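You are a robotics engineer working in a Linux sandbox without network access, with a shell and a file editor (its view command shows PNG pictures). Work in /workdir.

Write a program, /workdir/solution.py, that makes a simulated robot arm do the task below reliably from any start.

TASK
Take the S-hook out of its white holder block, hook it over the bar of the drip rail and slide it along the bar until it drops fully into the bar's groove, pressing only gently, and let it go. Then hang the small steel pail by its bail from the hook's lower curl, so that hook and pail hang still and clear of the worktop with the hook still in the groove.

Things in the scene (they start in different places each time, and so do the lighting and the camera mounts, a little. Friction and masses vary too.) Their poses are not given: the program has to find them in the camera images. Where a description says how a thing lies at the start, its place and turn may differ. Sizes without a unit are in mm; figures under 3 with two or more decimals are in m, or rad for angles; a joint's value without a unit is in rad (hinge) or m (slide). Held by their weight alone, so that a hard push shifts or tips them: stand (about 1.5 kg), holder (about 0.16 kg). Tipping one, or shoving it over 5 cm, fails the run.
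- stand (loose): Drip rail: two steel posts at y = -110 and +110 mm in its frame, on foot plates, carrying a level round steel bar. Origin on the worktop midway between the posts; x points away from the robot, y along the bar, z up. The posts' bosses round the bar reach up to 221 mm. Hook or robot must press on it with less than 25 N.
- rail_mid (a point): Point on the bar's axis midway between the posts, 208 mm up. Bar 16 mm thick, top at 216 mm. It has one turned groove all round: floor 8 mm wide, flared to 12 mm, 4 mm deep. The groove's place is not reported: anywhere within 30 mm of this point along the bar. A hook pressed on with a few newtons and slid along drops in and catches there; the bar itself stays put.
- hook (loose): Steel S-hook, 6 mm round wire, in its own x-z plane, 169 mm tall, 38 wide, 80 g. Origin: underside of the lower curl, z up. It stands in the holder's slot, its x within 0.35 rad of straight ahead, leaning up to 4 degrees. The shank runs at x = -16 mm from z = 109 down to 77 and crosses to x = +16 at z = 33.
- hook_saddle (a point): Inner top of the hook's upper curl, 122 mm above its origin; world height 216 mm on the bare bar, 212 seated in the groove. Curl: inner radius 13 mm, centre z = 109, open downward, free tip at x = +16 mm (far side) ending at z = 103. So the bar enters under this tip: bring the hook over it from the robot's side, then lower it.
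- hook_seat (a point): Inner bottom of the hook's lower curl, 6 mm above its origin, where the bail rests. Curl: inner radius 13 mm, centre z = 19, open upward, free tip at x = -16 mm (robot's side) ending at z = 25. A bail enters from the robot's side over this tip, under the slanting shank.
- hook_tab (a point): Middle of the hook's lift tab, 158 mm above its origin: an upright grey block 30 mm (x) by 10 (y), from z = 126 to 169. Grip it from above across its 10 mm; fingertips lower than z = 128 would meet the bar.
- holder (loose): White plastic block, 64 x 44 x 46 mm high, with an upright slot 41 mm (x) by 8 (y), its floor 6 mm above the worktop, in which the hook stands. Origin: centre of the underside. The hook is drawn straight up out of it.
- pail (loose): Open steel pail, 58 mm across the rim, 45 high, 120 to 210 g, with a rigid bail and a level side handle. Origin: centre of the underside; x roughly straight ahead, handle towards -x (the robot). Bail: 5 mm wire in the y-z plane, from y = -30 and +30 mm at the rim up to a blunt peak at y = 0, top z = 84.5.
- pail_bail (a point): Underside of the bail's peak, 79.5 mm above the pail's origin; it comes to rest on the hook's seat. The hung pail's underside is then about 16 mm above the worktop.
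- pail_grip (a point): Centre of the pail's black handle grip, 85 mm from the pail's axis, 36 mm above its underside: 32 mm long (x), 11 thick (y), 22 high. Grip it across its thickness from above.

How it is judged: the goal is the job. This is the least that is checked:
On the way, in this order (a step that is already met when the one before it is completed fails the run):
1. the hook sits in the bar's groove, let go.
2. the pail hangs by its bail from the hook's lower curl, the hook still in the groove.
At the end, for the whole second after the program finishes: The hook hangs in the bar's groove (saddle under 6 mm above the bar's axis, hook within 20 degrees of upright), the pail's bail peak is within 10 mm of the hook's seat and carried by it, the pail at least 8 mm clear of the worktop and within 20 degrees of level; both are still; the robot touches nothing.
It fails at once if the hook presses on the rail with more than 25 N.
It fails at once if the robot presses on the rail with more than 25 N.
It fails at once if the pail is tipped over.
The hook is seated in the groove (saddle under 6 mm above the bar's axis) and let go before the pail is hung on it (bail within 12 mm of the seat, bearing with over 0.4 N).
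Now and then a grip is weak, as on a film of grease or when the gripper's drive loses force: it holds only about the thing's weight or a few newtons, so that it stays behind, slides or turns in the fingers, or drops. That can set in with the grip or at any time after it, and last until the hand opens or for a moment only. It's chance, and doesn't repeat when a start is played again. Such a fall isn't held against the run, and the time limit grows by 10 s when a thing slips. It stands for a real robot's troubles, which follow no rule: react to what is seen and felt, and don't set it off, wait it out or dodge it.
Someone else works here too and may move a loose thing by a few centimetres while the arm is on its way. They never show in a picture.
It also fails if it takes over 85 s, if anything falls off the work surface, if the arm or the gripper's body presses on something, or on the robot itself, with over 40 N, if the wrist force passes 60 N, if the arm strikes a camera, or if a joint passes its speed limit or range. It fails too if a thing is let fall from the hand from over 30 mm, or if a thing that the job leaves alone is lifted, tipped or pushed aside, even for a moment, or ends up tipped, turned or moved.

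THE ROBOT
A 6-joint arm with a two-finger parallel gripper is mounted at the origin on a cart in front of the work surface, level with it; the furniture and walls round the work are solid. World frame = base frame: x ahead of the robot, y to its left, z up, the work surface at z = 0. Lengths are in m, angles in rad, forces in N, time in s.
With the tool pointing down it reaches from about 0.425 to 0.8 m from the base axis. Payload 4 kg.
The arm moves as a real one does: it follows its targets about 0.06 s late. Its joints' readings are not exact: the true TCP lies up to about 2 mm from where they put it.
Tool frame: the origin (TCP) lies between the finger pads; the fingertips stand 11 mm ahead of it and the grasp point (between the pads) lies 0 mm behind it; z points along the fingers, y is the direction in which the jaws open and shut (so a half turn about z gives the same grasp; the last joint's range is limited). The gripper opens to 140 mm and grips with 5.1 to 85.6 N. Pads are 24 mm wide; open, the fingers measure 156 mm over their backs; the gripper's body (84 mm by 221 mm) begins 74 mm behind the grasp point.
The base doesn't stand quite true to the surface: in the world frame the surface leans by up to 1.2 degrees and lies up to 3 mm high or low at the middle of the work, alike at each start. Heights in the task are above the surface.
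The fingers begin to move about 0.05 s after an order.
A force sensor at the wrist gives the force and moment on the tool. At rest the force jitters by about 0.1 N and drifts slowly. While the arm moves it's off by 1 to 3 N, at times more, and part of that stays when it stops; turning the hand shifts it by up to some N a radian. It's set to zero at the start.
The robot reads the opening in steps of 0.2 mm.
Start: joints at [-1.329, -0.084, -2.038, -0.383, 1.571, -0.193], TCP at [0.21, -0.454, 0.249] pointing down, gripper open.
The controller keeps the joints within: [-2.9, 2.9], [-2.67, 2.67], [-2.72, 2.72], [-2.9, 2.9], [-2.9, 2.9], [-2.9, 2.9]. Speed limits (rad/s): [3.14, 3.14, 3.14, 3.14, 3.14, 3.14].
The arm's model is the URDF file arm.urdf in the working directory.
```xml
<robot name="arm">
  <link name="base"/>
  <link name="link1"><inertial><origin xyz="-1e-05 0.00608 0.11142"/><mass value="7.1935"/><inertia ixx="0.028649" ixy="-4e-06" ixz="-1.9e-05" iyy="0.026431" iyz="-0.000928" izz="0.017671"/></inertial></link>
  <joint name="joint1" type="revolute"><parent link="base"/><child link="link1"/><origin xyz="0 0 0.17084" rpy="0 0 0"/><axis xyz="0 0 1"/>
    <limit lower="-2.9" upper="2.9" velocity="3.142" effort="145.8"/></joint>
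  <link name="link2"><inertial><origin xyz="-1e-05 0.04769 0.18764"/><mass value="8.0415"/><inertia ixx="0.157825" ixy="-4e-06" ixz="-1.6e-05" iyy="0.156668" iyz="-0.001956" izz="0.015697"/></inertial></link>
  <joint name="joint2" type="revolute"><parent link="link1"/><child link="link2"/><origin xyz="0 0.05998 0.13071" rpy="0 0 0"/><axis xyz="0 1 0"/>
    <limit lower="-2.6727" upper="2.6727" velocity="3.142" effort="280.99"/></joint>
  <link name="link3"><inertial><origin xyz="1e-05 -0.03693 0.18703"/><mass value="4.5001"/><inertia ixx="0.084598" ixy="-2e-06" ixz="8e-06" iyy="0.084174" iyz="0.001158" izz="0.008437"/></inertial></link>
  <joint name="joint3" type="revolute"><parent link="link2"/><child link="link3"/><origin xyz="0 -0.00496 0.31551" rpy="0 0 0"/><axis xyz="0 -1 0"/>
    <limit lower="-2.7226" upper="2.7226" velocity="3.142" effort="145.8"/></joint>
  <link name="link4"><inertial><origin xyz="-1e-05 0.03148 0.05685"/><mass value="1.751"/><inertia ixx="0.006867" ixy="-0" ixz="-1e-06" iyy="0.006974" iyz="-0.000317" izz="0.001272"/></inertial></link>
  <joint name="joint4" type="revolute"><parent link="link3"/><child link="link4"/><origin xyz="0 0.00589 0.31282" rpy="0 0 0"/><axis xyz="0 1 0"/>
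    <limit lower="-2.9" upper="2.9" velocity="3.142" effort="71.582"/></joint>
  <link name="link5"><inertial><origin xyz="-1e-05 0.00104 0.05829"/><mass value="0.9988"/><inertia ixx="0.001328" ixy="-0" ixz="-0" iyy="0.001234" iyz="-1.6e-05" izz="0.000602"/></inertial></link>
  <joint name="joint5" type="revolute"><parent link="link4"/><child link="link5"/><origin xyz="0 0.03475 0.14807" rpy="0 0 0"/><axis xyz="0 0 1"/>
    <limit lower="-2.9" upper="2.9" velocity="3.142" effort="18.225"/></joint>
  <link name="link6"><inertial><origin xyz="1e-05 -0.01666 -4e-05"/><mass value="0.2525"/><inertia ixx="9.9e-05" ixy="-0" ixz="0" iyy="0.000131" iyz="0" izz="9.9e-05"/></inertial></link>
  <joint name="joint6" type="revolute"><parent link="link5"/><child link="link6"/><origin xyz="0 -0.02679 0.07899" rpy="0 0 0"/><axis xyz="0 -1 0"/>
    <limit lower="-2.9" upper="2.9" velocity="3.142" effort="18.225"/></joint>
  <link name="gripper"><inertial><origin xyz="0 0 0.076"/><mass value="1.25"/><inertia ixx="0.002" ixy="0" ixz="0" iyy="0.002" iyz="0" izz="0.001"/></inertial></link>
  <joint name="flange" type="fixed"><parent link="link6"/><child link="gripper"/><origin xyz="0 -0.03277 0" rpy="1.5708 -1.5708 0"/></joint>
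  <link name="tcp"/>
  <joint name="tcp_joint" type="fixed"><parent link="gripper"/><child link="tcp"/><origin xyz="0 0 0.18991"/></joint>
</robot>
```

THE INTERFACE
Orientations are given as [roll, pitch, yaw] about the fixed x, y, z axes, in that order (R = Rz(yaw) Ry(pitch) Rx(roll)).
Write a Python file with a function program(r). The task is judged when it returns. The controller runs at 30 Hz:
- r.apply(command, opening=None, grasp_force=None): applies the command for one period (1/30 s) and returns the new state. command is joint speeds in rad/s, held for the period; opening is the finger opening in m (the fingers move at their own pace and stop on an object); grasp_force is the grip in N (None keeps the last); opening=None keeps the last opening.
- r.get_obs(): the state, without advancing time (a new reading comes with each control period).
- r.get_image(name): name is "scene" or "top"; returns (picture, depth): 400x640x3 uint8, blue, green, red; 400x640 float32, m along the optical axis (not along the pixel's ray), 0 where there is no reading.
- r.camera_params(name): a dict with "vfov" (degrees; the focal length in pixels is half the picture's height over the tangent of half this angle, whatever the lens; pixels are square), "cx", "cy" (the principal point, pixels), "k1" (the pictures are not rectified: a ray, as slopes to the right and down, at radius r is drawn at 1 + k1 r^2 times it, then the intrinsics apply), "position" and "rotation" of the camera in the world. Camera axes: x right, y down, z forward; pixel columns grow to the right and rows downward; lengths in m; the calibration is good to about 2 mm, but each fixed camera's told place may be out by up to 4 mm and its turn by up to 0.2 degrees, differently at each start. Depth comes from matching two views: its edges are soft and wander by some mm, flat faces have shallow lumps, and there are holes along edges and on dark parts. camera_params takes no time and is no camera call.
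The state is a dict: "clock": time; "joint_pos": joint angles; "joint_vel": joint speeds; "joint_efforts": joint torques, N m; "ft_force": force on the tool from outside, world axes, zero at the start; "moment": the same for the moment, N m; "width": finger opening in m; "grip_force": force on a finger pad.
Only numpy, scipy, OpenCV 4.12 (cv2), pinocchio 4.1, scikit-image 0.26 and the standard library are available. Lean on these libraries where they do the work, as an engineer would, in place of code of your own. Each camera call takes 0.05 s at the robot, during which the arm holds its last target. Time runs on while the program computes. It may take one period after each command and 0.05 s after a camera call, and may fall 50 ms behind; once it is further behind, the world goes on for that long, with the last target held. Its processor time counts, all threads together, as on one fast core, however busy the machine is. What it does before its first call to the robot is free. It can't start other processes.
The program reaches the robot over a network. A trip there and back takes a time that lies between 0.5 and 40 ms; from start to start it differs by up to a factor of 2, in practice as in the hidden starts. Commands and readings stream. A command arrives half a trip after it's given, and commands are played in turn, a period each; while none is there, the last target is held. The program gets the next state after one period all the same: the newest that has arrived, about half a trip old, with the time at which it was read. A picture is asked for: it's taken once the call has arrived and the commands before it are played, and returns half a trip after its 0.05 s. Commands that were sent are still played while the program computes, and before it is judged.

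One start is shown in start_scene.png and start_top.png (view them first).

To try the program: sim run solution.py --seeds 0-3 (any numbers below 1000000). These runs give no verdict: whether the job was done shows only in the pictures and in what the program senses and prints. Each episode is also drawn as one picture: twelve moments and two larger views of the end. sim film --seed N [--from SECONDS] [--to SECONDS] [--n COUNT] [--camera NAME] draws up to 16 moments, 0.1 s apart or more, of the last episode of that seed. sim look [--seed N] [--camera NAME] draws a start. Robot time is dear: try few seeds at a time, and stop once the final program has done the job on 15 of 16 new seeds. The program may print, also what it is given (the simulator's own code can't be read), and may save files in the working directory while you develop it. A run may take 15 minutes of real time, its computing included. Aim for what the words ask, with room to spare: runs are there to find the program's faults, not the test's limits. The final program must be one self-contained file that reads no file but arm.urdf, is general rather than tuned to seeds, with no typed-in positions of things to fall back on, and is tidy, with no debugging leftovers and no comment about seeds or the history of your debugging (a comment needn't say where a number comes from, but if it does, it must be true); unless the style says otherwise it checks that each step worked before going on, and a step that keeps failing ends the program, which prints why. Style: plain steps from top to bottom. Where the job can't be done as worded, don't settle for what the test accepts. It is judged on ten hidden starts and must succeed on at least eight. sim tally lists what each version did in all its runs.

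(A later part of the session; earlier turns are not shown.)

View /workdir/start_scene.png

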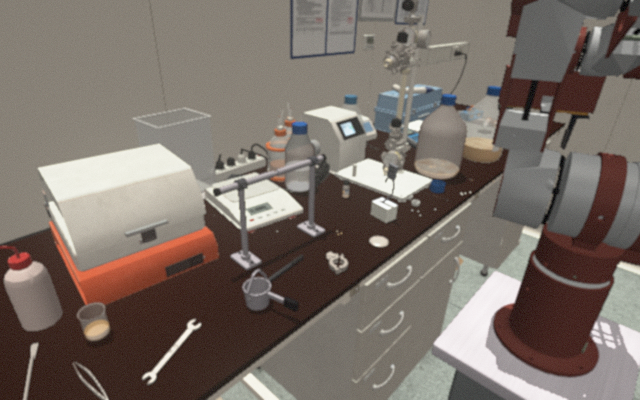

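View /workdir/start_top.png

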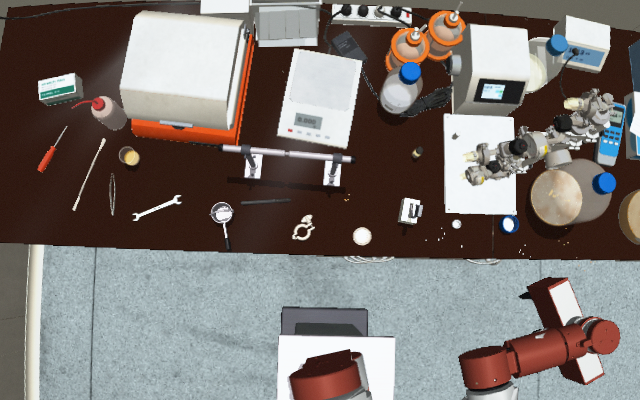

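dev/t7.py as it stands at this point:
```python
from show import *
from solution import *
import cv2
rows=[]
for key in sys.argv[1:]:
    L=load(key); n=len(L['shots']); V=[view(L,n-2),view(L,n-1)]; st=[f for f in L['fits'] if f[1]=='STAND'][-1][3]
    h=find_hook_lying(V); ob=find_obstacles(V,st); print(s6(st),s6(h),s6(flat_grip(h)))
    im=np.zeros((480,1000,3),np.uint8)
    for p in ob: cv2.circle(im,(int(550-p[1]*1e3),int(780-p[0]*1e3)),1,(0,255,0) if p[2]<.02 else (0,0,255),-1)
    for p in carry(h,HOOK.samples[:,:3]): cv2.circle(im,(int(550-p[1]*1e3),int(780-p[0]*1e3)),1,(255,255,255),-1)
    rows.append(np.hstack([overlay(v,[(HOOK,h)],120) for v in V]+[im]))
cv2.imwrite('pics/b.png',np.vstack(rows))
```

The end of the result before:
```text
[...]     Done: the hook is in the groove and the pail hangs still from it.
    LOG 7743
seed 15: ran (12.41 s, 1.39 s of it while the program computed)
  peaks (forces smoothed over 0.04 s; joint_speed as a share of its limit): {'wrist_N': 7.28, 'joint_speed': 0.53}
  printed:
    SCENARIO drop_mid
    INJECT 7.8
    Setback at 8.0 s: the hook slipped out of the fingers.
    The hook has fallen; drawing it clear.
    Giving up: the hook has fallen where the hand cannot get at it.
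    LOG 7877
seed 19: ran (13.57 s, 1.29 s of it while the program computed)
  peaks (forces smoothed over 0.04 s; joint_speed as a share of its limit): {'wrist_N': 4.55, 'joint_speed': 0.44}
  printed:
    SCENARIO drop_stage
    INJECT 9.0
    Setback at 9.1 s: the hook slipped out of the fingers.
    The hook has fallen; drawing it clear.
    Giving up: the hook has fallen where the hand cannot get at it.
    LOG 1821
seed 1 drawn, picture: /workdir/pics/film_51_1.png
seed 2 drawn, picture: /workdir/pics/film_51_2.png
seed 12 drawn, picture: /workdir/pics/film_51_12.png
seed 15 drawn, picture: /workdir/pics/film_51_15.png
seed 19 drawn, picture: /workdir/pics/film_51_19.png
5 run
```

```bash
cd /workdir/dev; python3 t7.py 7746 7877 1821
```

View /workdir/pics/b.png

```text
[585.3 159.    0.    0.   -0.    6.3] [542.6 205.1   8.6  90.9   0.    1.1] [545.6  52.2  11.  180.   -0.   91.1]
[589.4 145.1   0.    0.    0.   -6.1] [520.5 109.1   4.7 -89.4   0.   -2.1] [526.2 262.   11.  180.    0.  -92.1]
[572.3 154.3   0.    0.    0.   -5.9] [492.1 141.2   4.6  89.7   0.    5.7] [507.1 -11.   11.  180.   -0.   95.7]
```

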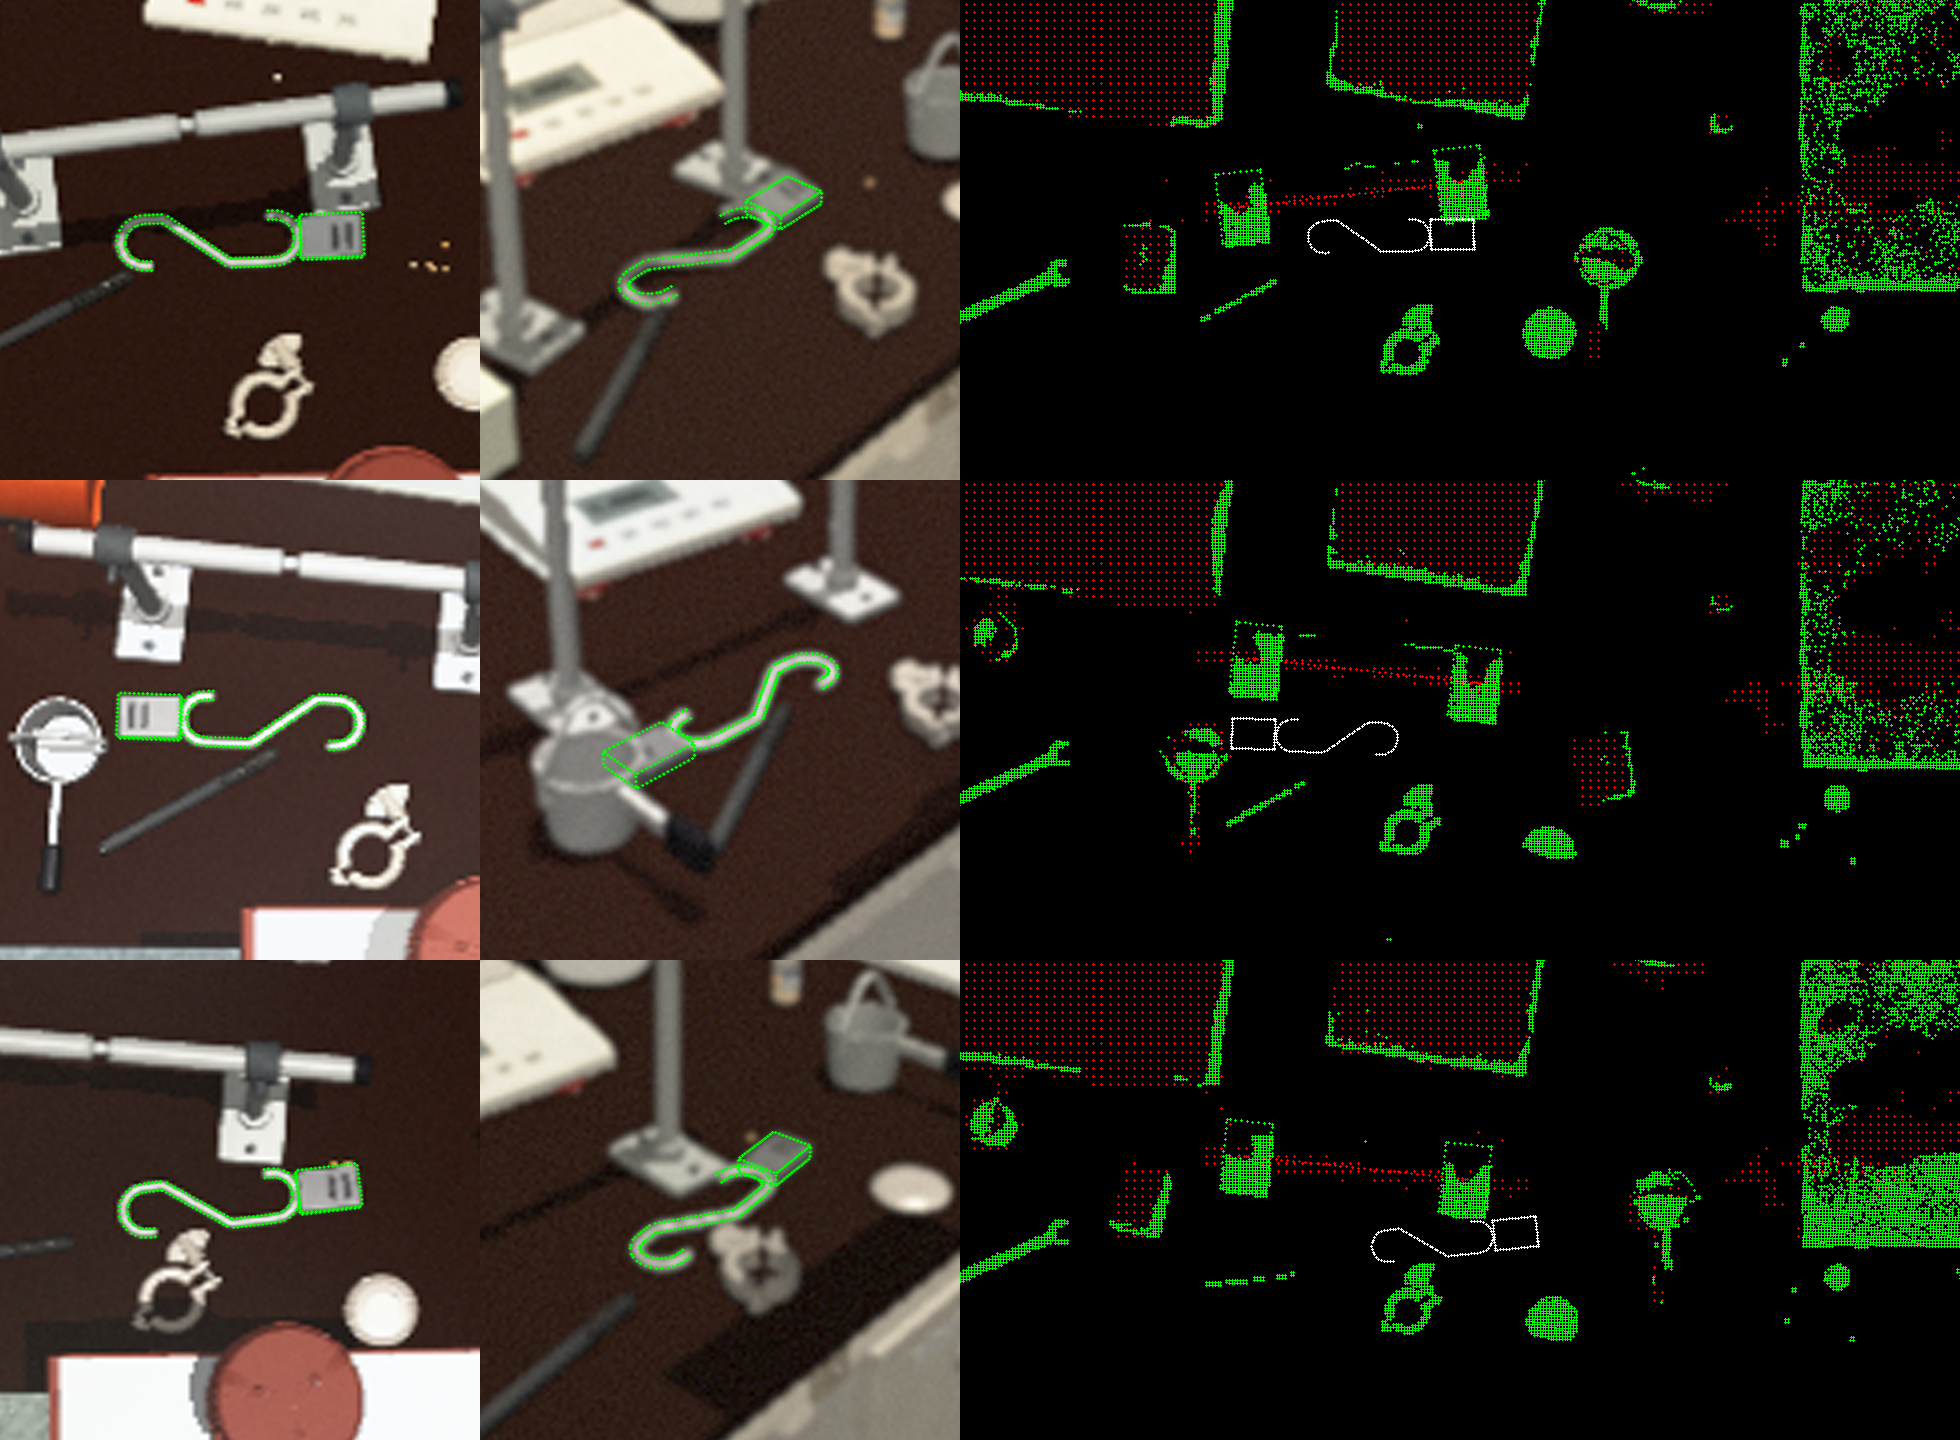

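```bash
cd /workdir; wc -l solution.py; awk 'length>120{print FILENAME": "FNR": "length}' solution.py; sed -n '295,700p' solution.py
```

```bash
cd /workdir; sed -n '700,1100p' solution.py
```

```text
1080 solution.py
solution.py: 603: 123
        parts = [edge_profiles(v, shape, place, best * spread, spread, reach, new_edges) for v in views]
        profiles, motions, seen = zip(*parts)
        share_seen = np.hstack(seen).mean()
        if share_seen < 0.1:
            return place(best * spread), 0.0
        profiles = gaussian_filter1d(np.vstack(profiles), blur / STEP, axis=1)
        motion = np.hstack(motions).astype(np.float32) / STEP
        middle = np.arange(len(profiles)) * profiles.shape[1] + reach

        def strength(tries):
            shift = np.clip(np.rint(tries @ motion), -reach, reach).astype(np.int32)
            return profiles.ravel()[middle + shift].mean(-1)

        mean, cover = np.zeros(len(spread)), np.eye(len(spread)) * (width / 2) ** 2
        for count in (800, 250, 150, 150, 150):
            tries = RNG.multivariate_normal(mean, cover, count, method="cholesky").astype(np.float32)
            score = strength(tries) - 0.02 * ((best + tries) ** 2).sum(1)
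            elite = tries[np.argsort(-score)[:15]]
            mean, cover = elite.mean(0), 1.5 * np.cov(elite.T) + 0.1 * cover
        best = best + mean
    return place(best * spread), (strength(mean) - profiles.mean()) * min(1, share_seen / 0.4)


def refine(views, shape, guesses, pivot=None, new_edges=False, **spreads):
    """The best fit from any of the guesses, free to move by about `spreads` (as for at()) at `pivot`."""
    pivot = at() if pivot is None else pivot

    def fit_from(guess):
        def place(values):
            return guess * pivot * at(**dict(zip(spreads, values))) * pivot.inverse()
        return fit(views, shape, place, list(spreads.values()), new_edges)

    return max(map(fit_from, guesses), key=lambda found: found[1])


# ---------------------------------------------------------------- finding things

CELL = 0.004
WORK_AREA = np.array([[0.30, -0.45], [0.78, 0.55]])


def cloud_of(views):
    cloud = np.vstack([view.cloud() for view in views])
    return cloud[((cloud[:, :2] > WORK_AREA[0]) & (cloud[:, :2] < WORK_AREA[1])).all(1)]


def worktop_plane(view):
    """Slopes along x and y, and height at x = y = 0."""
    points = cloud_of([view])[::4]
    terms = np.c_[points[:, :2], np.ones(len(points))]
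    plane = np.zeros(3)
    for band in (0.02, 0.008, 0.005, 0.004, 0.004):
        near = np.abs(points[:, 2] - terms @ plane) < band
        plane = np.linalg.lstsq(terms[near], points[near, 2], rcond=None)[0]
    return plane


def search(cloud, footprints, yaws, count):
    """The likeliest places of a thing, from its footprints in the cloud."""
    size = np.rint((WORK_AREA[1] - WORK_AREA[0]) / CELL).astype(int)
    grid = np.dstack(np.mgrid[-36:37, -36:37]) * CELL / MM
    scores = np.zeros((len(yaws), *size), np.float32)
    for low, high, footprint in footprints:
        band = cloud[(cloud[:, 2] > low * MM) & (cloud[:, 2] < high * MM)]
        filled = np.minimum(np.histogram2d(band[:, 0], band[:, 1], size, WORK_AREA.T)[0], 2).astype(np.float32)
        for score, yaw in zip(scores, yaws):
            inner = footprint(*np.moveaxis(grid @ at(yaw=yaw).rotation[:2, :2], -1, 0)).astype(np.uint8)
            margin = cv2.dilate(inner, np.ones((9, 9))) - cv2.dilate(inner, np.ones((3, 3)))
            kernel = inner / inner.sum() - margin / margin.sum()
            score += cv2.filter2D(filled, -1, kernel, borderType=cv2.BORDER_CONSTANT)
    best = scores.max(0)
    peaks = sorted(np.argwhere(best == maximum_filter(best, 15)), key=lambda p: -best[tuple(p)])
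    return [at(*(WORK_AREA[0] + (p + 0.5) * CELL) / MM, yaw=yaws[scores[:, p[0], p[1]].argmax()])
            for p in peaks[:count]]


def find(views, shape, **spreads):
    """Pose of a thing standing anywhere on the worktop."""
    guesses = search(cloud_of(views), FOOTPRINTS[shape], np.arange(-0.9, 0.91, 0.1), 2 if shape is STAND else 4)
    found, support = refine(views, shape, guesses, x=12, y=12, yaw=0.08 if shape is STAND else 0.25, **spreads)
    if support < LEAST_SUPPORT[shape]:
        raise GiveUp(f"the {NAMES[shape]} is not to be seen standing on the worktop")
    return found


def is_still_at(views, shape, place):
    found, support = refine(views, shape, [place], x=8, y=8, yaw=0.05)
    return support > LEAST_SUPPORT[shape] and np.linalg.norm(offset(place, found)) < (3 if shape is STAND else 5)


def find_groove(top, stand):
    """The groove's place along the bar in mm: where the bar looks unlike itself on either side."""
    along = np.arange(-55, 56)
    strip = np.array([[(x, y, 208) for x in range(-8, 9, 2)] for y in along]) * MM
    colours = gaussian_filter1d(sample(top.picture, top.camera.project(carry(stand, strip))[0]), 2, axis=0)
    sides = [np.abs(colours - np.roll(colours, step, axis=0)) for step in (-12, 12)]
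    oddness = gaussian_filter1d(np.minimum(*sides).mean((1, 2)), 2) * (np.abs(along) <= 33)
    return float(along[oddness.argmax()])


def points_in(views, frame, centre, size):
    """The depth points within a box in `frame`, in mm in that frame."""
    points = carry(frame.inverse(), cloud_of(views)) / MM
    return points[(np.abs(points - centre) < np.array(size) / 2).all(1)]


def find_hook_in_holder(views, holder):
    if len(points_in(views, holder, (0, 0, 155), (80, 40, 44))) < 15:
        return None
    guesses = [holder * at(z=25, pitch=lean) * at(z=-19) for lean in (-0.08, 0.08)]
    return refine(views, HOOK_IN_SLOT, guesses, at(z=19), x=2, roll=0.05, pitch=0.08, yaw=0.05)[0]


def find_hook_on_bar(views, stand):
    tab = points_in(views, stand, (0, 0, 245), (70, 190, 34))
    if len(tab) < 15:
        return None
    guesses = [stand * at(0, np.median(tab[:, 1]), 213, pitch=swing) * at(z=-122) for swing in (-0.1, 0, 0.1)]
    hook, support = refine(views, HOOK, guesses, at(z=122), new_edges=True,
                           x=3, y=8, z=5, roll=0.08, pitch=0.12, yaw=0.25)
    return hook if support > LEAST_SUPPORT[HOOK] else None


def find_hook_lying(views):
    """A fallen hook, among what is new in the top picture."""
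    top = views[0]
    new = top.low_points(np.abs(top.picture - top.first_picture).max(2) > 25)
    guesses = [place * at(z=5.5, pitch=np.pi / 2) * at(z=-85, yaw=face * np.pi / 2) for face in (-1, 1)
               for place in search(new, lying_footprint(face), np.arange(-np.pi, np.pi, 0.15), 2)]
    hook, _ = refine([top], HOOK, guesses, at(z=85), new_edges=True, x=6, z=6, pitch=0.12)
    hook, support = refine(views, HOOK, [hook], at(z=147), new_edges=True, x=2, y=3, z=2, roll=0.05, pitch=0.02)
    return hook if support > LEAST_SUPPORT_LYING else None


def find_obstacles(views, stand):
    """Points on tall things (but not the parked hand), and on flat things that have lain there all along."""
    cloud = cloud_of(views)
    cloud = cloud[(cloud[:, 2] > 0.03) & ((cloud[:, 0] > 0.42) | (cloud[:, 2] < 0.24))]
    cells, counts = np.unique(np.rint(cloud / 0.008), axis=0, return_counts=True)
    top = views[0]
    pixels = top.camera.project(cloud_of(views[:1])[::20])[0]
    worktop = np.median(sample(top.picture, pixels[None])[0], axis=0)
    odd = [np.abs(picture - worktop).max(2) > 30 for picture in (top.picture, top.first_picture)]
    flat = cv2.morphologyEx((odd[0] & odd[1]).astype(np.uint8), cv2.MORPH_OPEN, np.ones((2, 2))) > 0
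    return np.vstack([cells[counts > 2] * 0.008, carry(stand, STAND.samples[:, :3]), top.low_points(flat)])


def find_pail(views):
    """The pail on the worktop. After a fall it may stand tilted, one edge on something."""
    pail = find(views, PAIL)
    level, level_support = refine(views, PAIL, [pail], x=2, y=2, yaw=0.03)
    guesses = [pail * at(z=3, pitch=tilt) for tilt in (-0.12, 0, 0.12)]
    tilted, support = refine(views, PAIL, guesses, at(z=30), x=5, y=5, z=4, roll=0.12, pitch=0.1, yaw=0.05)
    return tilted if tilted.rotation[2, 2] < np.cos(0.06) and support > level_support + 0.1 else level


def find_hung_pail(views, stand, hook):
    seat = stand * at(0, offset(stand, hook * at(z=122))[1], 96)
    pail, support = refine(views, PAIL, [seat * at(z=-79.5)], at(z=79.5), new_edges=True,
                           x=8, y=6, z=5, roll=0.15, pitch=0.25, yaw=0.3)
    on_seat = np.linalg.norm(offset(seat, pail * at(z=79.5))) < 9
    clear_and_level = pail.translation[2] > 10 * MM and pail.rotation[2, 2] > np.cos(0.2)
    return pail if on_seat and clear_and_level and support > LEAST_SUPPORT[PAIL] else None


# ---------------------------------------------------------------- the arm

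DOWN = at(roll=np.pi)
SHOW = at(430, 50, 225) * DOWN  # both cameras see the hand well here
PARK = at(350, 50, 270) * DOWN  # here it hides next to nothing from them
OPEN = 0.044
GRIP_FORCE = 70


class Arm:
    def __init__(self, r):
        self.r = r
        self.model = pin.buildModelFromUrdf("arm.urdf")
        self.data = self.model.createData()
        self.tcp = self.model.getFrameId("tcp")
        self.base = at()
        self.state = r.get_obs()
        self.joints = np.array(self.state["joint_pos"])
        self.sensor_offset = np.zeros((2, 3))  # force and moment offsets that turn with the hand
        self.zero = np.zeros((2, 3))
        self.readings = deque(maxlen=20)
        self.thickness = 0  # of the thing last gripped, mm

    def forward(self, joints):
        pin.framesForwardKinematics(self.model, self.data, joints)
        return self.base * self.data.oMf[self.tcp]

    def inverse(self, tool, joints):
        for _ in range(40):
            error = pin.log6(self.forward(joints).actInv(tool)).vector
            if np.linalg.norm(error) < 1e-6:
                limit = self.model.upperPositionLimit - 0.03
                return joints if (np.abs(joints) < limit).all() else None
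            jacobian = pin.computeFrameJacobian(self.model, self.data, joints, self.tcp)
            joints = joints + np.clip(np.linalg.solve(jacobian, error), -0.3, 0.3)
        return None

    @property
    def target(self):
        return self.forward(self.joints)

    @property
    def tool(self):
        return self.forward(np.array(self.state["joint_pos"]))

    def load(self, periods=2):
        """Force and moment on the tool since the last tare, as a mean over the last periods."""
        return np.mean(list(self.readings)[-periods:], axis=0) - self.zero

    def moment_step(self):
        """How far the moment about the jaws' axis has just jumped; slow drift does not show in it."""
        moments = np.array(self.readings)[:, 1] @ self.target.rotation[:, 1]
        return abs(moments[-6:].mean() - moments[:10].mean())

    def step(self, tool=None, **grip):
        joints = self.joints if tool is None else self.inverse(tool, self.joints)
        if joints is None:
            raise GiveUp("a pose is out of the arm's reach")
        speeds = (joints - self.joints) * RATE
        speeds /= max(1, np.abs(speeds).max() / 2.4)
        self.joints = self.joints + speeds / RATE
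        self.state = self.r.apply(speeds, **grip)
        wrench = np.array([self.state["ft_force"], self.state["moment"]]) @ self.base.rotation.T
        self.readings.append(wrench - self.sensor_offset @ self.tool.rotation.T)

    def wait(self, seconds, **grip):
        for _ in range(round(seconds * RATE)):
            self.step(**grip)

    def tare(self):
        self.wait(0.3)
        self.zero = self.zero + self.load(6)

    def move(self, *waypoints, speed=0.55, accel=1.8, until=None):
        """Run through the waypoints in one smooth stroke. False if `until()` cut it short."""
        frames = [self.target, *waypoints]
        shifts = [b.translation - a.translation for a, b in zip(frames, frames[1:])]
        turns = [pin.log3(a.rotation.T @ b.rotation) for a, b in zip(frames, frames[1:])]
        legs = [max(np.linalg.norm(d), 0.2 * np.linalg.norm(w), 1e-6) for d, w in zip(shifts, turns)]
        count = int(RATE * max(1.875 * sum(legs) / speed, np.sqrt(5.8 * sum(legs) / accel))) + 1
        for t in np.arange(1, count + 1) / count:
            done = sum(legs) * t**3 * (10 - 15 * t + 6 * t * t)
            where = np.interp(done, np.cumsum([0, *legs]), np.arange(len(frames)))
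            i = min(int(where), len(legs) - 1)
            self.step(pin.SE3(frames[i].rotation @ pin.exp3((where - i) * turns[i]),
                              frames[i].translation + (where - i) * shifts[i]))
            if until and until():
                return False
        return True

    def reach(self, tool, **pace):
        """Move through what should be free space; back off if something is in the way."""
        start, before = self.target, self.load(6)[0]
        if not self.move(tool, until=lambda: np.linalg.norm(self.load()[0] - before) > 10, **pace):
            self.move(start, **pace)
            raise Setback("the hand met something on its way")

    def touch_down(self, depth, force):
        """Creep down by up to `depth` mm. True if `force` was felt."""
        self.tare()
        start = self.target
        for down in np.arange(0, depth, 4.5 / RATE):
            self.step(shifted(start, z=-down))
            if self.load()[0][2] > force:
                return True
        return False

    def is_holding(self):
        return abs(self.state["width"] / MM - self.thickness) < 3

    def close_on(self, name, thickness):
        self.thickness = thickness
        for _ in range(3):
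            self.wait(0.5, opening=0.0, grasp_force=GRIP_FORCE)
            if self.is_holding() and self.state["grip_force"] > GRIP_FORCE / 2:
                return
            print(f"No firm grip on the {name}; opening again.")
            self.wait(0.3, opening=OPEN)
        raise Setback(f"the fingers get no firm grip on the {name}")

    def withdraw(self):
        """Open, draw the fingers clear and park."""
        self.wait(0.35, opening=OPEN)
        if np.linalg.norm(offset(PARK, self.target)) > 1:
            self.move(self.target * at(z=-45))
            back, _, up = (PARK.translation - self.target.translation) / MM
            self.move(shifted(self.target, x=min(0, back) / 2, z=max(0, up)))
            self.move(PARK)
        self.wait(0.2)


def lean_for(place):
    """How far the hand can lean back at a place before the arm folds up too tightly."""
    return np.clip((np.hypot(*place.translation[:2]) - 0.43) / 0.25, -0.2, 0.35)


def hand_fits(tool, opening, obstacles):
    """Whether the hand, opened so far, can come straight along its fingers to `tool`."""
    x, y, z = (carry(tool.inverse(), obstacles) / MM).T
    fingers = (abs(x) < 15) & (abs(y) < opening / MM / 2 + 10)
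    body = (x > -67) & (x < 35) & (abs(y) < 120) & (z < -66)
    wrist = (np.hypot(x, y) < 50) & (z < -180)
    bearing = np.arctan2(tool.translation[1], tool.translation[0])
    in_range = 0.41 < np.hypot(*(tool * at(z=-250)).translation[:2]) < 0.75 and abs(bearing - angles(at(), tool)[2]) < 2.65
    return in_range and not ((fingers | body | wrist) & (z > -450)).any()


# ---------------------------------------------------------------- step 0: survey

@dataclass
class Rail:
    stand: pin.SE3
    groove: float  # mm along the bar

    def at(self, x, y, z):
        return self.stand * at(x, y, z)

    def follow(self, views):
        """Find the stand again if it has been moved. True if it had."""
        if is_still_at(views, STAND, self.stand):
            return False
        print("The stand has been moved.")
        self.stand = find(views, STAND)
        return True


def survey(arm, eyes):
    """Calibrate the cameras and the force sensor on the hand, and set up the bench frame.

    Returns the rail, and the views taken before the arm was in the way.
    """
    first = eyes.look()
    start = arm.tool
    arm.wait(1 / RATE, opening=OPEN)
    arm.move(at(380, -220, 250, yaw=-0.4) * DOWN, SHOW, speed=0.6)
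    arm.wait(0.45)
    arm.joints = np.array(arm.state["joint_pos"])  # the first reading is off by the resting arm's sag
    arm.sensor_offset = np.linalg.lstsq(arm.tool.rotation - start.rotation, arm.load(6).T, rcond=0.1)[0].T
    arm.wait(0.2)
    eyes.register(arm.tool)

    slope_x, slope_y, height = np.mean([worktop_plane(view) for view in first], axis=0)
    plane = at(z=height / MM, roll=slope_y, pitch=-slope_x)
    eyes.rebase(plane)
    stand = find(first, STAND, z=6)  # seen from two sides, it gives the worktop's height better than depth does
    level = pose((0, 0, stand.translation[2]))
    eyes.rebase(level)
    arm.base = (plane * level).inverse()
    stand = level.inverse() * stand
    return Rail(stand, find_groove(first[0], stand)), first


def approach(arm, eyes, shape, place, grip, height):
    """Bring the open hand down round a thing, checking on the way that nobody has moved it."""
    for tool, speed in ((shifted(grip, z=height), 0.55), (grip, 0.1)):
        arm.reach(tool, speed=speed)
        arm.wait(0.1)
        if not is_still_at(eyes.look(), shape, place):
            raise Setback(f"the {NAMES[shape]} has been moved")


# ---------------------------------------------------------------- step 1: the hook

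HOOK_ON_BAR = 94  # height of the hook's origin on the bare bar
HOOK_PASSING = 123  # and while the bar passes under the upper curl's tip
TOLERANCE = [(x, y, turn) for x in (-7, 7) for y in (-7, 7) for turn in (-0.15, 0.15)]  # of a dragged hook's pose


def tab_grip(upright, tab_x):
    """Tool pose for the tab. The hand leans back as far as reach allows, clear of things overhead."""
    return upright * at(tab_x, 0, 153, pitch=-lean_for(upright)) * DOWN


def take_hook_from_holder(arm, eyes, rail, holder, hook):
    """Draw the hook out of its holder. Returns its pose in the hand."""
    grip = tab_grip(holder * at(z=6), offset(holder, hook * at(z=153))[0])
    gap = offset(rail.stand, grip)[0]
    if gap > -70:  # keep in front of the bar's end on the way
        arm.reach(shifted(grip, x=-70 - gap, z=45))
    approach(arm, eyes, HOLDER, holder, grip, 45)
    arm.close_on("hook's tab", 10)
    hook = holder * at(offset(holder, hook * at(z=19))[0], 0, 25, pitch=angles(holder, hook)[1]) * at(z=-19)
    held = arm.tool.actInv(hook)
    arm.move(shifted(arm.target, z=52), speed=0.1, until=lambda: not arm.is_holding())
    if not arm.is_holding():
        raise Setback("the hook slipped out of the fingers while being lifted")
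    return held


def flat_grip(hook):
    """Tool pose for a lying hook: straight down on the tab, across its width, fingertips on the worktop."""
    x, y, _ = (hook * at(z=153)).translation / MM
    along = hook.rotation[:, 2]
    return at(x, y, 11, yaw=np.arctan2(-along[1], -along[0])) * DOWN


def drag_hook_clear(arm, rail, hook, obstacles):
    """Press the closed fingertips on a lying hook's tab and draw it to where the hand can grip it."""
    outline = HOOK.samples[::4, :3]
    low = obstacles[obstacles[:, 2] < 0.04, :2]
    nearest = KDTree(low[KDTree(carry(hook, outline)[:, :2]).query(low)[0] > 0.015])  # not what it rests on
```

```text
    nearest = KDTree(low[KDTree(carry(hook, outline)[:, :2]).query(low)[0] > 0.015])  # not what it rests on
    tall = obstacles[obstacles[:, 2] > 0.025]

    def works(shift):
        """The hook trails behind its tab, turning about its far end."""
        trailing = hook
        steps = int(np.linalg.norm(shift) / 10) + 1
        for step in [np.append(shift, 0) / steps] * steps:
            across, _, along = trailing.rotation.T @ step
            trailing = trailing * at(z=along + 10) * at(pitch=across / 138) * at(z=-10)
            if nearest.query(carry(trailing, outline)[:, :2])[0].min() < 0.007:
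                return False
        grip = flat_grip(trailing)
        return grip.translation[0] > 0.40 and all(
            hand_fits(grip * at(x, y, yaw=turn), OPEN, obstacles) for x, y, turn in TOLERANCE)

    shifts = sorted(np.mgrid[-170:61:10, -80:81:10].reshape(2, -1).T, key=np.linalg.norm)
    shift = next(filter(works, shifts), None)
    tab = hook * at(z=148)

    def pressing(place, lean):
        height = tab.translation[2] / MM + 5 + 11 * np.cos(lean) + 12 * abs(np.sin(lean))
        return at(*place.translation[:2] / MM, height, pitch=-lean, yaw=angles(at(), rail.stand)[2]) * DOWN

    leans = [lean for lean in (0, 0.15, -0.15, 0.3, 0.45) if hand_fits(pressing(tab, lean), 0, tall)]
    if shift is None or not leans:
        raise GiveUp("the hook has fallen where the hand cannot get at it")
    press = pressing(tab, leans[0])
    arm.wait(1 / RATE, opening=0.0)
    arm.reach(press * at(z=-230))
    arm.reach(shifted(press, z=4), speed=0.4)
    if not arm.touch_down(10, force=2.0):
        raise Setback("the fallen hook was not felt under the fingertips")
    start, lift = arm.target, 0.0
    end_lean = min(leans[0], lean_for(shifted(tab, *shift)))
    count = int(np.linalg.norm(shift) / 60 * RATE) + 10
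    for s in (1 - np.cos(np.linspace(0, np.pi, count))) / 2:
        lift += np.clip(0.9 * (arm.load()[0][2] - 5), -3, 3) / RATE
        tool = pressing(shifted(tab, *(s * shift)), leans[0] + s * (end_lean - leans[0]))
        arm.step(shifted(tool, z=lift + (start.translation[2] - press.translation[2]) / MM))
    arm.move(shifted(arm.target, z=20))


def take_hook_lying(arm, rail, hook):
    """Pick up a lying hook and turn it along the bar. Returns, in the hand, the pose to treat as the hook's.

    Held so, the hook is hung with the hand coming from the side. For the hand to clear the bar
    and stay within reach the hook is turned a little about its saddle, and swings plumb when let go.
    """
    grip = flat_grip(hook)
    arm.reach(shifted(grip, z=260))
    arm.reach(shifted(grip, z=3), speed=0.4)
    if not arm.touch_down(7, force=1.5):
        raise Setback("the worktop was not felt beside the fallen hook")
    arm.move(shifted(arm.target, z=1.2))
    arm.close_on("fallen hook", 30)
    held = arm.tool.actInv(hook)

    side = np.sign(hook.rotation[2, 1])
    x, y, _ = grip.translation / MM
    clear_x, bar_y = min(420, rail.stand.translation[0] / MM - 190), rail.stand.translation[1] / MM
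    yaws = np.linspace(angles(at(), grip)[2], side * np.pi / 2, 3)
    strokes = ([at(x, y, 130, yaw=yaws[0]), at(min(x, clear_x), y, 160, yaw=yaws[0]), at(clear_x, y, 290, yaw=yaws[0])],
               [at(clear_x, (y + bar_y) / 2, 290, yaw=yaws[1]), at(clear_x, bar_y, 290, yaw=yaws[2])])
    for stroke in strokes:
        if not arm.move(*(p * DOWN for p in stroke), speed=0.4, until=lambda: not arm.is_holding()):
            raise Setback("the hook slipped out of the fingers")
    wrist_reach = np.hypot(*rail.at(0, rail.groove + side * 220, 0).translation[:2])
    swing = np.clip(1.5 * (wrist_reach - 0.53), 0, 0.3)
    return held * at(z=122) * at(roll=side * 0.3, yaw=side * swing).inverse() * at(z=-122)


def hook_in_hand(arm, views, held):
    """The pose in the hand of a hook gripped from above, as the scene camera sees it."""
    expected = arm.tool * held
    hook, support = refine(views[1:], HOOK_WIRE, [expected, expected * at(z=-12)], at(z=153), new_edges=True,
                           x=8, z=12, pitch=0.25)
    return arm.tool.actInv(hook) if support > LEAST_SUPPORT[HOOK_WIRE] else held


def hook_over_bar(arm, eyes, rail, held, in_view):
    """Bring the upper curl just above the bare bar beside the groove. Returns the hook's pose in the hand."""
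    def go(*places, until=lambda: False, **pace):
        arrived = arm.move(*(rail.at(*p) * held.inverse() for p in places),
                           until=lambda: until() or not arm.is_holding(), **pace)
        if not arm.is_holding():
            raise Setback("the hook slipped out of the fingers")
        return arrived

    landing = rail.groove - np.copysign(13, rail.groove)
    x, y, z = offset(rail.stand, arm.target * held)
    if x > -60:  # get in front of the bar first
        go((-60, y, z + 3), accel=1.0)
    for _ in range(5):
        go((-55, landing, HOOK_PASSING), speed=0.4, accel=1.0)
        arm.tare()
        if in_view:
            views = eyes.look()
            before, held = held, hook_in_hand(arm, views, held)
            if np.linalg.norm(offset(before * at(z=122), held * at(z=122))) > 5:
                print("The hook has slid in the fingers.")
                continue
            if rail.follow(views):
                continue
        arrived = go((-30, landing, HOOK_PASSING), (0, landing, HOOK_PASSING), (0, landing, HOOK_ON_BAR + 3.5),
                     speed=0.08, accel=0.3, until=lambda: np.linalg.norm(arm.load(3)[0]) > 2.5)
        if arrived and (not in_view or is_still_at(eyes.look(), STAND, rail.stand)):
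            return held
        print("The hook is not clear over the bar; backing off.")
        go((offset(rail.stand, arm.target * held)[0] - 2, landing, HOOK_PASSING), speed=0.08)
    raise GiveUp("the hook could not be brought over the bar")


def take_hook_on_bar(arm, rail, hook):
    """Grip the hanging hook again and raise it just off the bar. Returns its pose in the hand."""
    y = offset(rail.stand, hook * at(z=122))[1]
    upright = rail.at(0, y, offset(rail.stand, hook)[2])
    grip = tab_grip(upright, offset(upright, hook * at(z=153))[0])
    arm.reach(shifted(grip, x=-60, z=50))
    arm.reach(shifted(grip, z=45))
    arm.reach(grip, speed=0.08)
    arm.close_on("hook's tab", 10)
    x, _, z = offset(rail.stand, hook * at(z=122))
    held = arm.tool.actInv(rail.stand * at(x, y, z, pitch=angles(rail.stand, hook)[1]) * at(z=-122))
    arm.move(rail.at(0, y, HOOK_ON_BAR + 4) * held.inverse(), speed=0.05)
    return held


def slide_into_groove(arm, rail, held):
    """Press the hook lightly on the bar and slide it until it has dropped by the groove's depth."""
    if not arm.touch_down(10, force=1.0):
        raise Setback("the bar was not felt under the hook")
    arm.wait(0.2)
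    place = offset(rail.stand, arm.target * held)
    bar_height = place[2]
    heading = np.copysign(1, rail.groove - place[1])
    for _ in range(22 * RATE):
        _, drag, press = rail.stand.rotation.T @ arm.load()[0]
        drop = bar_height - place[2]
        if drop > 7 or not arm.is_holding():
            raise Setback("the hook slipped in the fingers while pressed on the bar")
        if -drag * heading > press + 2:  # caught by the groove's far wall
            place[1] -= 2 * heading
            break
        if drop > 3 and press > 1.8:
            place[1] += 1.5 * heading
            break
        if place[1] * heading > 38:
            heading = -heading
        if press > 0.8:
            place[1] += heading * (7 if drop < 0.7 else 3.5) / RATE
        place[2] += np.clip(1.2 * (press - 2.8), -4, 4) / RATE
        arm.step(rail.at(*place) * held.inverse())
    else:
        raise Setback("the hook did not drop into a groove")
    arm.move(rail.at(*place) * held.inverse(), speed=0.01)
    arm.wait(0.1)


def is_seated(rail, hook):
    _, y, z = offset(rail.stand, hook * at(z=122))
    return z < 213 or (z < 215 and abs(y - rail.groove) < 3.5)


def hang_hook(arm, eyes, rail, views):
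    """One try at getting the hook, from wherever it is, into the groove."""
    holder = find(views, HOLDER)
    if (hook := find_hook_in_holder(views, holder)) is not None:
        held = take_hook_from_holder(arm, eyes, rail, holder, hook)
        held = hook_over_bar(arm, eyes, rail, held, in_view=True)
    elif (hook := find_hook_on_bar(views, rail.stand)) is not None:
        held = take_hook_on_bar(arm, rail, hook)
    elif (hook := find_hook_lying(views)) is not None:
        obstacles = find_obstacles(views, rail.stand)
        if not hand_fits(flat_grip(hook), OPEN, obstacles):
            print("The hook has fallen; drawing it clear.")
            drag_hook_clear(arm, rail, hook, obstacles)
            return
        print("The hook has fallen; picking it up.")
        held = take_hook_lying(arm, rail, hook)
        held = hook_over_bar(arm, eyes, rail, held, in_view=False)
    else:
        raise Setback("the hook is nowhere to be seen")
    slide_into_groove(arm, rail, held)


# ---------------------------------------------------------------- step 2: the pail

PAIL_CARRIED = 32  # height of the pail's underside on its way
PAIL_HUNG = 16.5
# Way of the bail's wire (x, z) from the lower curl's centre: the rim passes under the curl while
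# the bail rises over its tip, midway between the two.
THREADING = ((-55, 9), (-30, 10.5), (-19.7, 14.8), (-12, 17.5), (-3, 15), (0, 2))


def lane(rail):
    """The x, in the stand's frame, at which the pail passes the posts: clear of their feet if reach allows."""
    return np.clip(475 - rail.stand.translation[0] / MM, -62, -45)


def handle_grip(pail):
    roll, _, yaw = angles(at(), pail)
    return pose((pail * at(-85, 0, 37)).translation, (roll, 0, yaw)) * DOWN


def lift_pail(arm, rail, pail):
    """Close on the pail's handle and lift it. Returns its pose in the hand."""
    arm.close_on("pail's handle", 11)
    held = arm.tool.actInv(pail)
    x, y, _ = offset(rail.stand, pail)
    if x > -45 and abs(y) < 100:  # standing under the hook: draw it out first
        arm.move(shifted(arm.target, z=2), shifted(arm.target, x=lane(rail) - x, z=3), speed=0.08)
    arm.move(shifted(arm.target, z=PAIL_CARRIED), speed=0.1)
    return held


def pail_in_hand(arm, views, held):
    """The pail's pose in the hand as now seen; a Slip if it has turned."""
    expected = arm.tool * held
    grip = at(-85, 0, 36)
    pail, support = refine(views, PAIL, [expected], x=2, y=4, z=1.5)
    guesses = [expected * grip * at(pitch=sag) * grip.inverse() for sag in (-0.13, 0.15, 0.3, 0.45)]
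    sagged, sagged_support = refine(views, PAIL, guesses, grip, x=4, y=4, z=6, pitch=0.1)
    has_sagged = abs(angles(expected, sagged)[1]) > 0.06 and sagged_support > support + 0.07
    if not arm.is_holding():
        raise Setback("the pail dropped out of the fingers")
    if has_sagged or support < 0.13:
        raise Slip("the pail slipped in the fingers")
    return arm.tool.actInv(pail)


def thread_pail(arm, eyes, rail, on_stand, held):
    """Carry the pail to the hook, pass its bail over the lower curl's tip and rest it on the seat.

    `on_stand` is the hook's pose in the stand's frame.
    """
    def upset():
        return arm.moment_step() > 0.055 or not arm.is_holding()

    def go(*places, speed):
        """Whenever a slip is felt, stop and look before going on."""
        for _ in range(4):
            ahead = [p for p in places[:-1] if p[0] > offset(rail.stand, arm.target * held)[0]] + [places[-1]]
            if arm.move(*(rail.at(*p) * held.inverse() for p in ahead), speed=speed, accel=0.25, until=upset):
                return
            arm.wait(0.7)
            pail_in_hand(arm, eyes.look(), held)
        raise Slip("the pail keeps catching on something")

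    def way():
        x, y, z = offset(at(), on_stand * at(z=19))
        yaw = angles(at(), on_stand)[2]
        return [(x + dx, y + max(dx, -16) * np.sin(yaw), z + dz - 82) for dx, dz in THREADING]

    start = arm.target
    arm.wait(0.65)
    pail_in_hand(arm, eyes.look(), held)
    x, y, z = offset(rail.stand, arm.target * held)
    if x > lane(rail) + 4:  # get in front of the posts first
        go((lane(rail), y, z), speed=0.25)
    for _ in range(3):
        go((lane(rail), *way()[0][1:]), speed=0.25)
        arm.wait(0.25)
        views = eyes.look()
        held = pail_in_hand(arm, views, held)
        if not rail.follow(views):
            break
        hook = find_hook_on_bar(views, rail.stand)
        if hook is None or not is_seated(rail, hook):
            x, y, z = offset(rail.stand, start * held)
            arm.move(rail.at(min(x, lane(rail)), y, z) * held.inverse(), speed=0.4, accel=0.8)
            arm.move(shifted(arm.target, z=2 - z), speed=0.07)
            raise Setback("the hook has left the groove, so the pail is put back")
        on_stand = rail.stand.actInv(hook)
    go(*way()[1:], speed=0.045)
    arm.move(rail.at(0, way()[-1][1], PAIL_HUNG + 4.5) * held.inverse(), speed=0.03, accel=0.1)
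    if not arm.touch_down(10, force=0.9):
        raise Slip("the hook was not felt under the bail")
    arm.wait(0.2)


def set_pail_down(arm, height):
    """Lower a badly held pail with a loose grip, so that it levels out on whatever is under it."""
    def stopped():
        return arm.load()[0][2] > 7 or not arm.is_holding()

    arm.tare()
    arm.wait(0.1, grasp_force=6)
    down = height + 37 - arm.target.translation[2] / MM
    arm.move(shifted(arm.target, z=min(0, down)), speed=0.05, until=stopped)


def hang_pail(arm, eyes, rail, views, hook):
    """One try at getting the pail from the worktop onto the hook, with a fresh grip after a slip."""
    pail, on_stand = find_pail(views), rail.stand.actInv(hook)
    arm.reach(shifted(handle_grip(pail), z=120))
    approach(arm, eyes, PAIL, pail, handle_grip(pail), 40)
    for _ in range(3):
        held = lift_pail(arm, rail, pail)
        try:
            return thread_pail(arm, eyes, rail, on_stand, held)
        except Slip as why:
            x, y, _ = offset(rail.stand, arm.target * held)
            if x > -35 and abs(y) < 60:  # it may hang on the hook already
                set_pail_down(arm, PAIL_HUNG)
                raise
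            print(f"At {arm.state['clock']:.1f} s {why}; setting it down to grip it again.")
            set_pail_down(arm, 0)
        arm.wait(0.4, opening=OPEN)
        under_hand = arm.tool * held
        guess = at(*under_hand.translation[:2] / MM, yaw=angles(at(), under_hand)[2])
        pail, support = refine(eyes.look(), PAIL, [guess * at(x) for x in (-10, 0, 10)], x=8, y=6)
        if support < LEAST_SUPPORT[PAIL]:
            raise Setback("the pail is no longer standing between the fingers")
        arm.move(handle_grip(pail), speed=0.08)
        arm.wait(0.1)
    raise Setback("the pail keeps slipping")


def wait_until_still(arm, eyes, pail):
    """Wait until the top camera's picture of the pail and the hook has stopped changing."""
    column, row = eyes.cameras["top"].project((pail * at(-15, 0, 40)).translation)[0].astype(int)
    patches = deque(maxlen=5)
    deadline = arm.state["clock"] + np.clip(TIME_LIMIT - 1 - arm.state["clock"], 1.5, 15)
    while arm.state["clock"] < deadline:
        arm.wait(0.2)
        patches.append(eyes.r.get_image("top")[0][row - 26:row + 26, column - 18:column + 18].mean(2))
        if len(patches) == patches.maxlen and (np.ptp(patches, axis=0) > 25).sum() < 8:
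            return
    raise GiveUp("the pail hangs from the hook but has not come to rest")


# ---------------------------------------------------------------- the job

TRIES = 5


def attempt(arm, step, *arguments):
    """Run one try at a step, and leave the hand open and parked however it went."""
    try:
        step(arm, *arguments)
    except Setback as why:
        print(f"Setback at {arm.state['clock']:.1f} s: {why}.")
    arm.withdraw()


def seat_hook(arm, eyes, rail, views):
    """Try until the hook is seen hanging in the groove. Returns the last views and the hook's pose."""
    for tries in range(TRIES + 1):
        rail.follow(views)
        hook = find_hook_on_bar(views, rail.stand)
        if hook is not None and is_seated(rail, hook):
            if tries:
                print(f"The hook hangs in the groove at {arm.state['clock']:.1f} s.")
            return views, hook
        if tries < TRIES:
            attempt(arm, hang_hook, eyes, rail, views)
            views = eyes.look()
    raise GiveUp(f"the hook is not in the groove after {TRIES} tries")


def do_job(arm, eyes):
    rail, views = survey(arm, eyes)
    views, hook = seat_hook(arm, eyes, rail, views)
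    for _ in range(TRIES):
        attempt(arm, hang_pail, eyes, rail, views, hook)
        views, hook = seat_hook(arm, eyes, rail, eyes.look())
        pail = find_hung_pail(views, rail.stand, hook)
        if pail is not None:
            wait_until_still(arm, eyes, pail)
            return
    raise GiveUp(f"the pail is not on the hook after {TRIES} tries")


def program(r):
    cv2.setNumThreads(1)
    try:
        do_job(Arm(r), Eyes(r))
        print("Done: the hook is in the groove and the pail hangs still from it.")
    except GiveUp as why:
        print(f"Giving up: {why}.")
```

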